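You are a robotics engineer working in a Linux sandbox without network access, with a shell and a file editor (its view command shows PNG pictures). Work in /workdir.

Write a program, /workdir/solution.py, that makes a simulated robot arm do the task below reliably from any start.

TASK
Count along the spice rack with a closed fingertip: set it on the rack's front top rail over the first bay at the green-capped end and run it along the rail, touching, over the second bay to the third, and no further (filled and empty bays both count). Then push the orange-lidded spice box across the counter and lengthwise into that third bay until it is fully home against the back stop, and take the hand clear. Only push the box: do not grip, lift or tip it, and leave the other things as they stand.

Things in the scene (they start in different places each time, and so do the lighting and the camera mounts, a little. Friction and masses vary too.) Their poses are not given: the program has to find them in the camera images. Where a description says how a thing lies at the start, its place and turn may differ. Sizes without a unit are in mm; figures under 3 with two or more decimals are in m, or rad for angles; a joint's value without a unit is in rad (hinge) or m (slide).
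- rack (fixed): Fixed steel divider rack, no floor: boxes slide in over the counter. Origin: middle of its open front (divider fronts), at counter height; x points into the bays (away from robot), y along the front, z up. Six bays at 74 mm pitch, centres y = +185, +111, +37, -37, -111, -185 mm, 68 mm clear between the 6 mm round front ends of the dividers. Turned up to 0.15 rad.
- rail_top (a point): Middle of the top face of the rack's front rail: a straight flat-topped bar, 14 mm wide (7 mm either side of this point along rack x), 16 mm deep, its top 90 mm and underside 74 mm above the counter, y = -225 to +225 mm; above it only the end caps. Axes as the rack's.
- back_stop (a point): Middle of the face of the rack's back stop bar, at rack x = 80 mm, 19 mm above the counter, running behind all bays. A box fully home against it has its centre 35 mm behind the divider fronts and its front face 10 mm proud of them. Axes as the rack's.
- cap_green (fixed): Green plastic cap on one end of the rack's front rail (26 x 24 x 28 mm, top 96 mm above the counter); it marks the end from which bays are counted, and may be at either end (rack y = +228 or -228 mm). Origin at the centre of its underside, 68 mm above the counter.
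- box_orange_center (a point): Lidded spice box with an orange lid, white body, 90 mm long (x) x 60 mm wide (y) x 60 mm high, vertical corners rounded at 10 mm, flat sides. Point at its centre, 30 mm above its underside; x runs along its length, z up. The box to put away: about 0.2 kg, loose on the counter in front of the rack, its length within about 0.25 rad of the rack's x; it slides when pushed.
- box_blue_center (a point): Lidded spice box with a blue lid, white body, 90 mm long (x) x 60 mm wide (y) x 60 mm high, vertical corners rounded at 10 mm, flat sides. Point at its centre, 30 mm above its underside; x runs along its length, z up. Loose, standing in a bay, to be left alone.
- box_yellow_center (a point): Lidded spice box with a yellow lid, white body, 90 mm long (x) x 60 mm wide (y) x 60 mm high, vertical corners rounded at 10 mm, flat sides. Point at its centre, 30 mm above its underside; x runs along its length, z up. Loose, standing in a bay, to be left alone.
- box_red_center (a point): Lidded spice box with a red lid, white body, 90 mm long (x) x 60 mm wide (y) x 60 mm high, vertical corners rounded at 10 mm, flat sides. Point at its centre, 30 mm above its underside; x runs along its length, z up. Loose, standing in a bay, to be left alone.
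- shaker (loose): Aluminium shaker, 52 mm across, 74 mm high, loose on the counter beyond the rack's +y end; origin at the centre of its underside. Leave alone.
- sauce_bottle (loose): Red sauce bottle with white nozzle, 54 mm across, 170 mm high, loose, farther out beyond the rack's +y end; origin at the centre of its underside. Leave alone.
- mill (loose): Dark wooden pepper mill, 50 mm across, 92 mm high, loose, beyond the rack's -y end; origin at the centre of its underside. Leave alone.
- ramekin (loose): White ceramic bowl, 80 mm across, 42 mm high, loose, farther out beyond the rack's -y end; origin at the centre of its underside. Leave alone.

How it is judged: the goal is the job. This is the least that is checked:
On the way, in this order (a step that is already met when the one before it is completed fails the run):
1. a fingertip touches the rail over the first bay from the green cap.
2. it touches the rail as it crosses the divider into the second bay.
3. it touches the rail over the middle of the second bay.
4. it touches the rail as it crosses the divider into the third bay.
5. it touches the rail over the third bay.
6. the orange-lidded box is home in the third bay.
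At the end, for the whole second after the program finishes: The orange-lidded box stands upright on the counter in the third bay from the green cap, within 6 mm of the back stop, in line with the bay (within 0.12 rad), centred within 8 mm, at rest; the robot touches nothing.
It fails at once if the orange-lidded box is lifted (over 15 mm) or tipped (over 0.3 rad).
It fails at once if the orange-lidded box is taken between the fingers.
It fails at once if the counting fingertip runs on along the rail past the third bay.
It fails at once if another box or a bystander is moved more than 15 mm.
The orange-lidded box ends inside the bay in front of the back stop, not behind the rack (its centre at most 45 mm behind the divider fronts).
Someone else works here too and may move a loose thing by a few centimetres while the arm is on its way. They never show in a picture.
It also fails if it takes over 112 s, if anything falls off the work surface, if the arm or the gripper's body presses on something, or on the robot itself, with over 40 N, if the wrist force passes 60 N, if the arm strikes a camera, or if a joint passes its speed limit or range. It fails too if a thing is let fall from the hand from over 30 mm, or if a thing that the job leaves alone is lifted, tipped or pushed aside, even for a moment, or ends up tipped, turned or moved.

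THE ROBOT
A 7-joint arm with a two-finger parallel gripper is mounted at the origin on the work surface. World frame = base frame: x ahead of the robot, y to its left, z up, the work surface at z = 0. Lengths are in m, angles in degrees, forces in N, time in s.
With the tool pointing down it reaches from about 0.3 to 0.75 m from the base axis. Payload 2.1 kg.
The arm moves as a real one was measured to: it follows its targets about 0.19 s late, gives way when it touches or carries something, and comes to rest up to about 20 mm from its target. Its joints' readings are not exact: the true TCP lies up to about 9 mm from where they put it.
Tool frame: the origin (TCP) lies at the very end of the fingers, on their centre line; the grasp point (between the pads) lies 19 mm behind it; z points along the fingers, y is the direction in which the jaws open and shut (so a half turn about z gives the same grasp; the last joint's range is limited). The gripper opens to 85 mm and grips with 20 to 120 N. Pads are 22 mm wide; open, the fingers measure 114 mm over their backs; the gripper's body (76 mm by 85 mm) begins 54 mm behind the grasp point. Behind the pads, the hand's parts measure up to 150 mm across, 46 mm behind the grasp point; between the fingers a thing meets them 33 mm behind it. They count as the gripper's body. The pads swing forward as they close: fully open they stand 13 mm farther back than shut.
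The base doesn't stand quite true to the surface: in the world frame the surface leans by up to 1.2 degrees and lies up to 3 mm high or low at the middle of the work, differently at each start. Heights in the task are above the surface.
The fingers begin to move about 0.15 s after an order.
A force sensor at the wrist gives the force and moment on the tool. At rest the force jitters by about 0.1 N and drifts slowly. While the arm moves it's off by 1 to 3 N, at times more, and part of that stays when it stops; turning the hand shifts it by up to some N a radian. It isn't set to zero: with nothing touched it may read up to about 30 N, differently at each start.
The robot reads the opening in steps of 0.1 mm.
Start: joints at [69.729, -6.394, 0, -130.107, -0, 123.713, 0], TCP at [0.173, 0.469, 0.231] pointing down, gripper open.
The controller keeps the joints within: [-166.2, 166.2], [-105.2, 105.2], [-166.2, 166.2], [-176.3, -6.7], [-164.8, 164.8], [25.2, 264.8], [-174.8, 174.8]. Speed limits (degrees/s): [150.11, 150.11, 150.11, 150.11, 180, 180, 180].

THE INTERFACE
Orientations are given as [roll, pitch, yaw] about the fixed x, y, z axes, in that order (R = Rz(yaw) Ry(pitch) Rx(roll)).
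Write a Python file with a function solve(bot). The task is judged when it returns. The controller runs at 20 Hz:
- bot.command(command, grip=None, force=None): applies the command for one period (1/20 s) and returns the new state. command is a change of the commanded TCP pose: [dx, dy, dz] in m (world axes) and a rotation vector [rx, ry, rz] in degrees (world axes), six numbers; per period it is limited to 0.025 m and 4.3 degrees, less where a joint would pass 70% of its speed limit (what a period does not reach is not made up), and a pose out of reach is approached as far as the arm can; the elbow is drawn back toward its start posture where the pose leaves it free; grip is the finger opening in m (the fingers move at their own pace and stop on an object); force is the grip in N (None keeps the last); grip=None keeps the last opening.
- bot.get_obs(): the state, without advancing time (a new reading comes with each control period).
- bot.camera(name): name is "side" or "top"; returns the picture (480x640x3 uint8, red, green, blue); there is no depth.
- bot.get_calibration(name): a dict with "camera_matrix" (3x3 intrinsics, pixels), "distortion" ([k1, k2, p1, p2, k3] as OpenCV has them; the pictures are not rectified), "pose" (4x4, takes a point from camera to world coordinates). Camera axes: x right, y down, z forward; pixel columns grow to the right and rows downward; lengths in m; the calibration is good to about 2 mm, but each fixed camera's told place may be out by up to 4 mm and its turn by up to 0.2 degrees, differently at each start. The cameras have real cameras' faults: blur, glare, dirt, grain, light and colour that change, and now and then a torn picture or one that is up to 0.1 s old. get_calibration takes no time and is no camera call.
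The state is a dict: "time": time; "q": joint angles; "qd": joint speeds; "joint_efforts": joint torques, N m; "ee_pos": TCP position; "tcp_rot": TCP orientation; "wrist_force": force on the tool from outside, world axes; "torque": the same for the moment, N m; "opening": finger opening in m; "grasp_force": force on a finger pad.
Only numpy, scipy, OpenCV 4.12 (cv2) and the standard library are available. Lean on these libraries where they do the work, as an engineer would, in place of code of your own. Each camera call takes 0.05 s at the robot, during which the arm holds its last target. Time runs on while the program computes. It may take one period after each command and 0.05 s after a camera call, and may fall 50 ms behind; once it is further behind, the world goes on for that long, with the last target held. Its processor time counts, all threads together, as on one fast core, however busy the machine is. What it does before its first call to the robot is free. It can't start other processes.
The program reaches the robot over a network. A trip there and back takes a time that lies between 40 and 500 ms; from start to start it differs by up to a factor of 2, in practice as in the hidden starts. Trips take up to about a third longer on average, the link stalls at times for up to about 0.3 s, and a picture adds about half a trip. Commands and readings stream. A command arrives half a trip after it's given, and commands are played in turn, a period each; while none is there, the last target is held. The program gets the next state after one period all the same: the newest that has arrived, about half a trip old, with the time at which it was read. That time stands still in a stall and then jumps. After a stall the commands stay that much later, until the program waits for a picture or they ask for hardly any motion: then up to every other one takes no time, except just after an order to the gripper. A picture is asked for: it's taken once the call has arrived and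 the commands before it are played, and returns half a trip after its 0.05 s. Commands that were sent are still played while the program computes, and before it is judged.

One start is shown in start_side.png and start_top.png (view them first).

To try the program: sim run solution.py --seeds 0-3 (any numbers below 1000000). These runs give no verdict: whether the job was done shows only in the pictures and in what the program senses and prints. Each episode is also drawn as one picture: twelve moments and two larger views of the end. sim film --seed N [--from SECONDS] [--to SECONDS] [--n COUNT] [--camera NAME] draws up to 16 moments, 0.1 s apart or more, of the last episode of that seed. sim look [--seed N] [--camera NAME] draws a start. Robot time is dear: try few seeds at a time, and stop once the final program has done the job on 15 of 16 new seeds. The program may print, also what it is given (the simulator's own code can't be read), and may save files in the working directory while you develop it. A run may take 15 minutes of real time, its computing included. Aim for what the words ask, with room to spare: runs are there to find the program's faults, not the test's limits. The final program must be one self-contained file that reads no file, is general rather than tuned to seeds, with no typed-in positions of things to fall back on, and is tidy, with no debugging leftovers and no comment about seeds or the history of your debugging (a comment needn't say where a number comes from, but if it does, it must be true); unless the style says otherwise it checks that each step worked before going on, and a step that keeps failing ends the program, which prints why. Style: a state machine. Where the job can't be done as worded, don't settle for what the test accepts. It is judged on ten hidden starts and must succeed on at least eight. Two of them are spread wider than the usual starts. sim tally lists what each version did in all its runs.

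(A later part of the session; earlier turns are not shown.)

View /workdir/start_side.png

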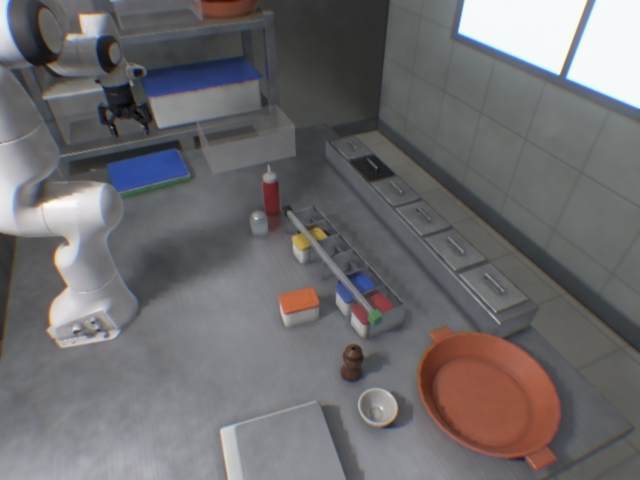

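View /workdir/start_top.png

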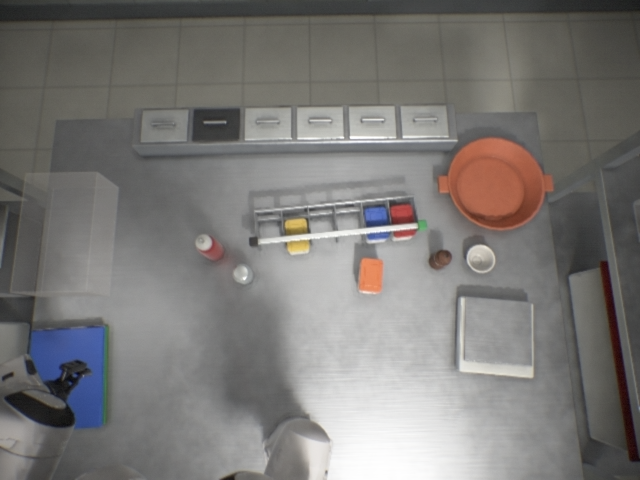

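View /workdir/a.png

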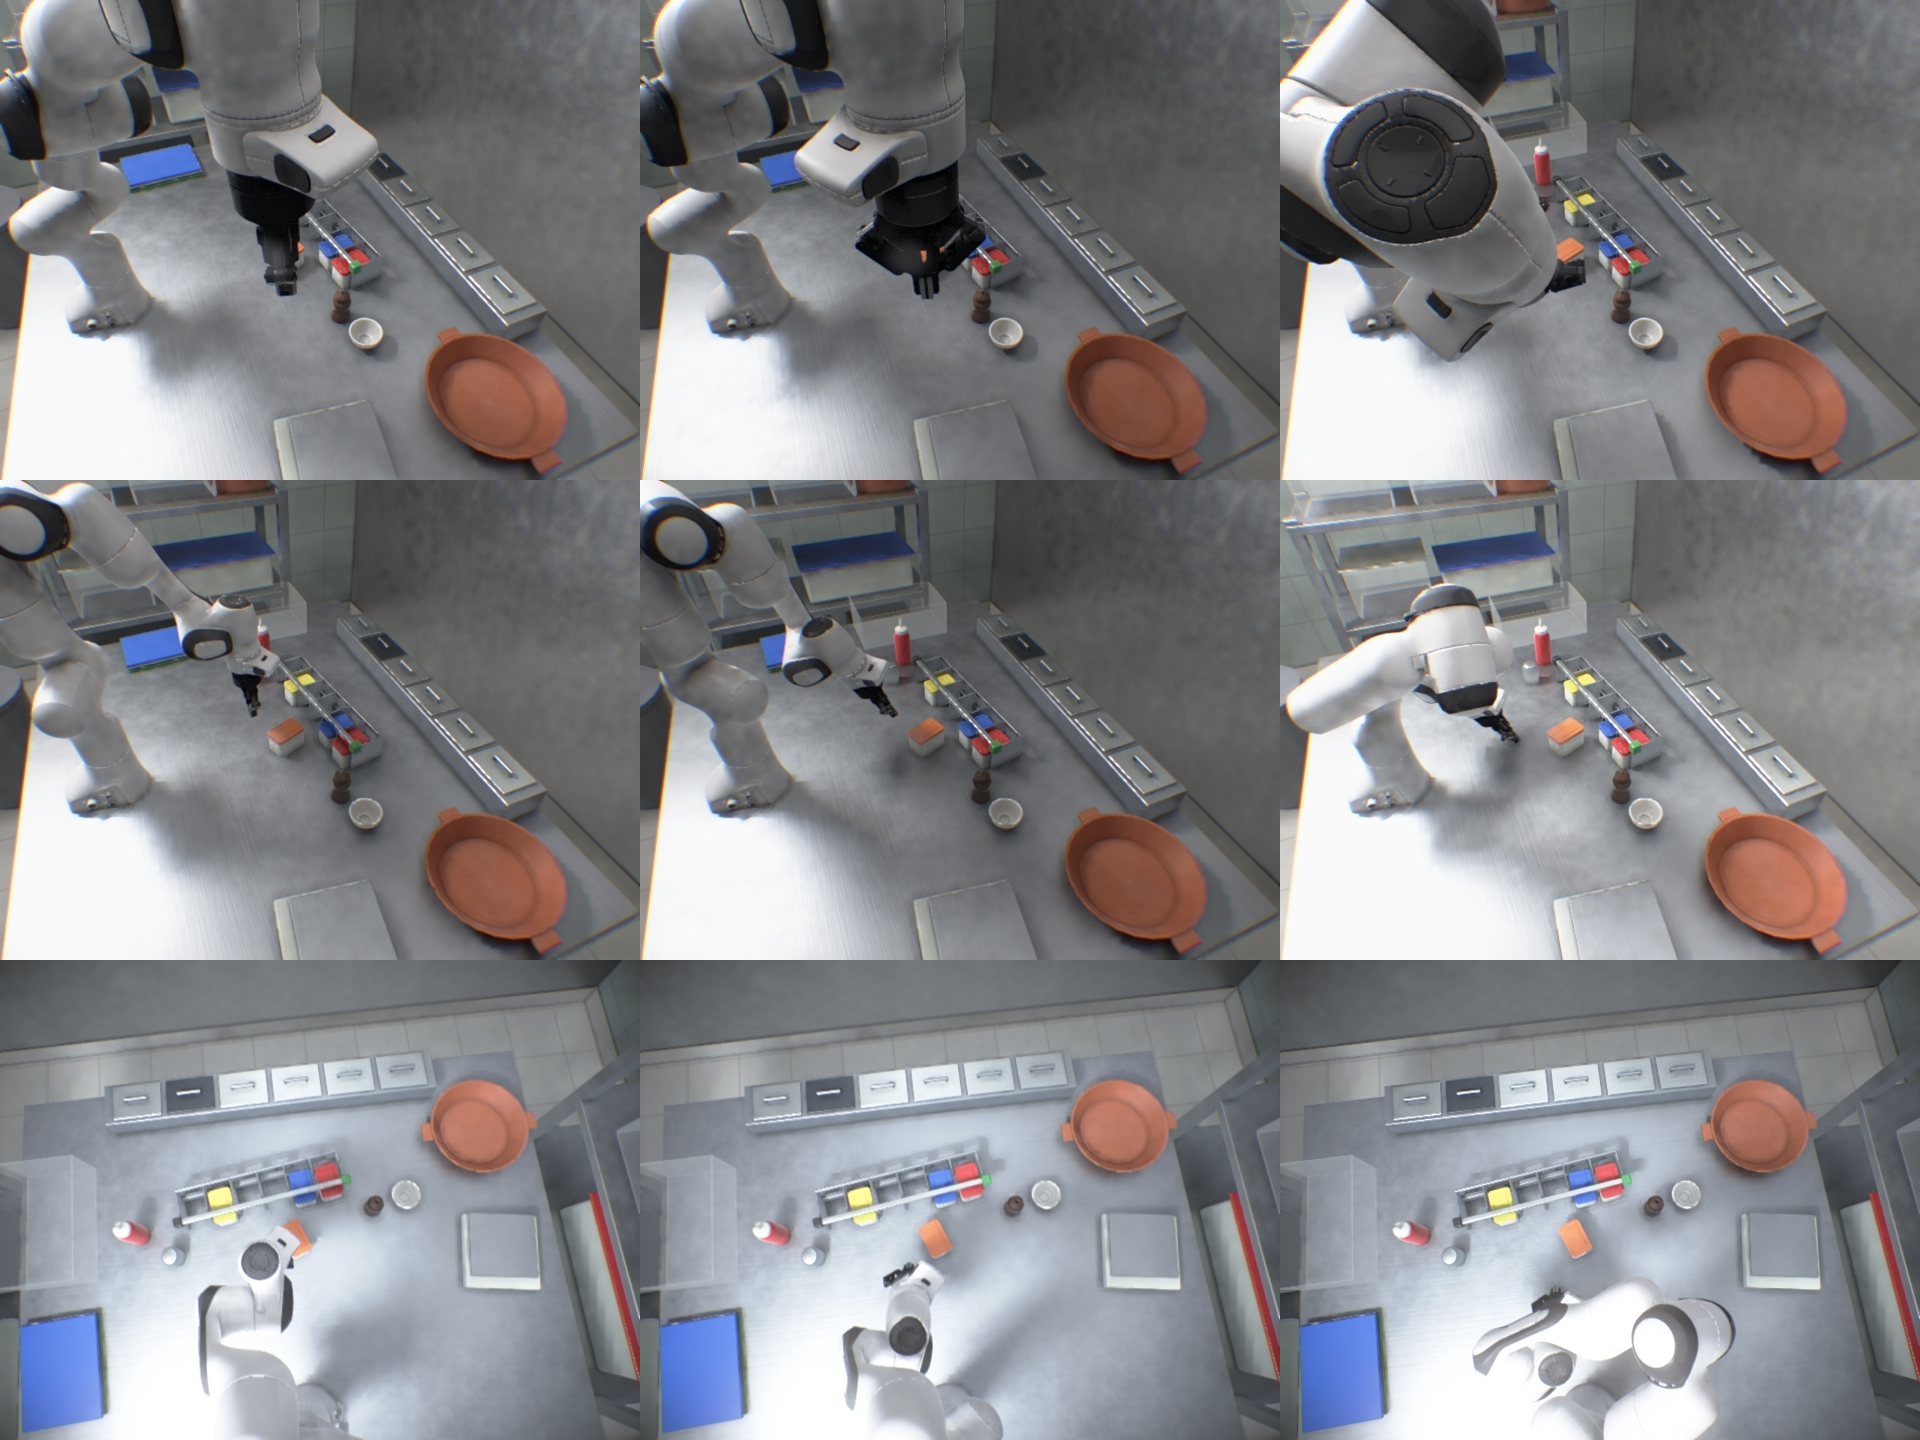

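```bash
cd /workdir; cat > kin.py <<'E'
import numpy as np
def fk(qd,tool=0.0):
    q=np.radians(qd); a=[0,0,0,.0825,-.0825,0,.088]; d=[.333,0,.316,0,.384,0,0]; al=np.array([0,-1,1,1,-1,1,1])*np.pi/2
    T=np.eye(4); Ts=[]
    for i in range(7):
        c,s,ca,sa=np.cos(q[i]),np.sin(q[i]),np.cos(al[i]),np.sin(al[i])
        T=T@np.array([[c,-s,0,a[i]],[s*ca,c*ca,-sa,-sa*d[i]],[s*sa,c*sa,ca,ca*d[i]],[0,0,0,1]]); Ts.append(T)
    return T,Ts
E
python3 -c "
import pickle,cv2,numpy as np
from kin import *
np.set_printoptions(precision=2,suppress=True,linewidth=200)
from scipy.spatial.transform import Rotation as R
d=pickle.load(open('data/p1.pkl','rb'))
for i in list(range(0,860,40))+list(range(660,730,6)):
    o=d['log'][i][3]; T,_=fk(o['q']); print(i,o['q'],T[:3,:3].T@(o['ee_pos']-T[:3,3])*1e3,o['joint_efforts'])
s=d['shots'];c=d['cal']['side']; P=np.linalg.inv(c['pose'])
out=[]
for i in (2,3):
    o=s[i][3]; Rm=R.from_euler('xyz',o['tcp_rot'],degrees=True).as_matrix()
    # rectify into the tool plane
    g=np.mgrid[-110:20:.2,-80:80:.2]*1e-3
    ax=0 if i==2 else 1
    pts=o['ee_pos']+g[0][...,None]*Rm[:,2]+g[1][...,None]*Rm[:,ax]
    uv=cv2.projectPoints(pts.reshape(-1,3),cv2.Rodrigues(P[:3,:3])[0],P[:3,3],c['camera_matrix'],c['distortion'])[0].reshape(*g[0].shape,2).astype('f4')
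    im=cv2.remap(s[i][2],uv[...,0],uv[...,1],cv2.INTER_CUBIC); im=((im/255.)**.5*255).astype('u1')
    im[::50,::4]=(255,0,0); im[::4,::50]=(255,0,0); out.append(im)
cv2.imwrite('a.png',np.hstack(out)[...,::-1])
"
```

View /workdir/a.png

```text
0 [  69.73   -6.05    0.   -130.07   -0.    123.72   -0.  ] [ -0.   -0.  280.4] [ -0.43 -27.55  -0.58  23.4    0.67   2.55  -0.06]
40 [  46.88  -17.6   -13.56 -124.08   -3.36  108.17    3.37] [  0.   -0.  280.4] [  0.2  -20.11   3.08  25.01   0.5    1.63   0.44]
80 [   7.39  -24.45  -25.98 -113.76  -10.58   92.9   -16.41] [  0.   -0.  280.4] [  0.22 -13.73   7.05  24.3    1.79   1.71  -0.42]
120 [-43.3   21.   -29.78 -53.8   10.95  72.73 -47.41] [  0.   -0.  280.4] [  0.48 -40.2   -2.61  21.92   1.69   1.73  -0.37]
160 [-52.52  22.63 -16.63 -49.43   6.96  71.69  -6.07] [ -0.   -0.  280.4] [ -0.3  -42.66  -1.24  21.81   0.25   1.94   0.51]
200 [-58.21  24.87  -9.29 -43.68   5.21  66.26  44.27] [ -0.   -0.  280.4] [ -1.24 -38.41  -0.09  21.22   1.82   1.42   0.46]
240 [-85.48  41.49  31.29 -30.03   8.09  48.18  56.54] [ -0.    0.  280.4] [  0.03 -49.62   7.05  16.4    3.32   2.27  -0.55]
280 [ -68.64  -18.89   24.32 -126.09   11.66  103.42  -38.15] [  0.   -0.  280.4] [  0.39 -18.62  -5.53  23.91   1.7    3.06  -0.44]
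320 [ -30.    -21.1    30.91 -160.51   20.06  142.4   -17.71] [  0.   -0.  280.4] [  0.25 -12.11  -4.08  19.78   1.12   3.34   0.42]
360 [ -12.67   -9.3    21.15 -161.2    12.69  155.39   -3.88] [ -0.   -0.  280.4] [  0.92 -18.24  -1.83  16.44   0.65   3.32   0.35]
400 [  39.26   -8.21  -21.24 -175.91   31.92  194.79  -15.19] [ -0.   -0.  280.4] [  0.65 -14.68   0.48  13.32   0.48   3.95  -0.46]
440 [  40.71   -5.28   -8.72 -172.3    49.8   194.92  -19.21] [ -0.   -0.  280.4] [  0.77 -17.18   1.12  14.38   0.42   3.72  -0.46]
480 [  43.31    0.15   -0.01 -163.39   75.68  194.98  -34.63] [ -0.   -0.  280.4] [  0.71 -21.21   0.34  14.5    0.05   3.79  -0.46]
520 [  41.3    -2.67   -9.15 -170.43   50.93  195.15  -21.25] [ -0.   -0.  280.4] [ -0.81 -20.1   -0.42  12.43  -1.     3.88   0.41]
560 [  43.56   -6.61  -24.32 -174.54   36.83  195.15  -18.79] [ -0.   -0.  280.4] [  0.78 -16.3    0.46  12.58  -0.93   3.89  -0.21]
600 [  45.49   -5.22  -30.04 -172.2    29.19  195.15  -16.11] [ -0.   -0.  280.4] [  0.8  -15.24   0.37  14.67  -0.9    2.6    0.41]
640 [  47.36   -1.13  -36.54 -168.14   15.41  193.79   -6.23] [ -0.   -0.  280.4] [  0.56 -16.7   -0.04  14.91  -0.62   2.49   0.42]
680 [  46.09   -5.87  -27.37 -174.02   35.04  195.17  -17.65] [ -0.   -0.  280.4] [ -0.02 -16.16   1.64  12.87   0.42   3.94  -0.44]
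720 [ 104.88  -46.77  -79.49 -176.01   71.5   233.87  -59.28] [ -0.   -0.  280.4] [ 0.52 10.06 12.4   8.41 -1.17  3.41 -0.42]
760 [ 121.36  -55.87 -110.04 -174.93   47.58  245.6   -52.74] [  0.   -0.  280.4] [ 0.57 16.29 13.27  1.06 -2.23  3.62  0.34]
800 [ 123.55  -57.07 -113.27 -175.35   43.8   249.04  -51.19] [ -0.   -0.  280.4] [ 0.54 15.72 10.57  1.04 -2.08  2.16  0.4 ]
840 [ 117.58  -57.23 -101.93 -175.03   54.33  248.09  -55.31] [ -0.   -0.  280.4] [-0.72 15.04 15.46  1.58 -0.88  2.08 -0.47]
660 [  47.36   -1.25  -33.03 -169.04   23.96  193.79  -10.42] [ -0.   -0.  280.4] [ -0.79 -18.76   0.92  12.92   0.71   3.58  -0.46]
666 [  46.79   -2.52  -30.72 -170.47   28.24  193.81  -13.2 ] [ -0.   -0.  280.4] [ -0.78 -18.01   1.17  12.72   0.66   3.98  -0.46]
672 [  46.37   -3.41  -29.62 -171.37   30.07  194.09  -14.42] [ -0.   -0.  280.4] [ -0.71 -17.54   1.37  12.66   0.6    3.94  -0.45]
678 [  46.09   -5.69  -27.39 -173.87   34.86  195.14  -17.48] [ -0.   -0.  280.4] [ -0.03 -16.32   1.54  12.88   0.4    3.94  -0.42]
684 [  48.98   -6.93  -28.83 -174.6    40.04  195.83  -21.3 ] [ -0.   -0.  280.4] [  1.45 -15.53   0.24  12.49   0.54   3.94  -0.51]
690 [  58.75   -8.38  -35.74 -174.83   48.72  197.45  -27.83] [ -0.   -0.  280.4] [  0.68 -13.3    0.97  12.41   0.28   3.92  -0.47]
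696 [  76.92  -12.94  -50.3  -175.1    62.18  202.4   -39.3 ] [ -0.   -0.  280.4] [ 0.78 -7.84  2.61 12.21 -0.1   3.86 -0.46]
702 [  89.3   -18.84  -61.35 -175.31   68.6   209.32  -46.32] [ -0.   -0.  280.4] [ 0.7  -3.15  4.5  11.8  -0.38  3.85 -0.47]
708 [  99.75  -29.16  -71.92 -175.62   71.41  221.06  -52.47] [ -0.   -0.  280.4] [ 0.62  2.38  7.49 10.61 -0.68  3.81 -0.48]
714 [ 104.88  -43.58  -78.99 -176.     71.5   232.88  -58.2 ] [ -0.   -0.  280.4] [ 0.62 11.26 12.06  8.91 -1.2   3.54 -0.42]
720 [ 104.88  -46.77  -79.49 -176.01   71.5   233.87  -59.28] [ -0.   -0.  280.4] [ 0.52 10.06 12.4   8.41 -1.17  3.41 -0.42]
726 [ 104.87  -46.77  -79.49 -176.01   71.5   233.87  -59.28] [ -0.   -0.  280.4] [ 0.53 10.07 12.4   8.41 -1.17  3.4  -0.43]
```

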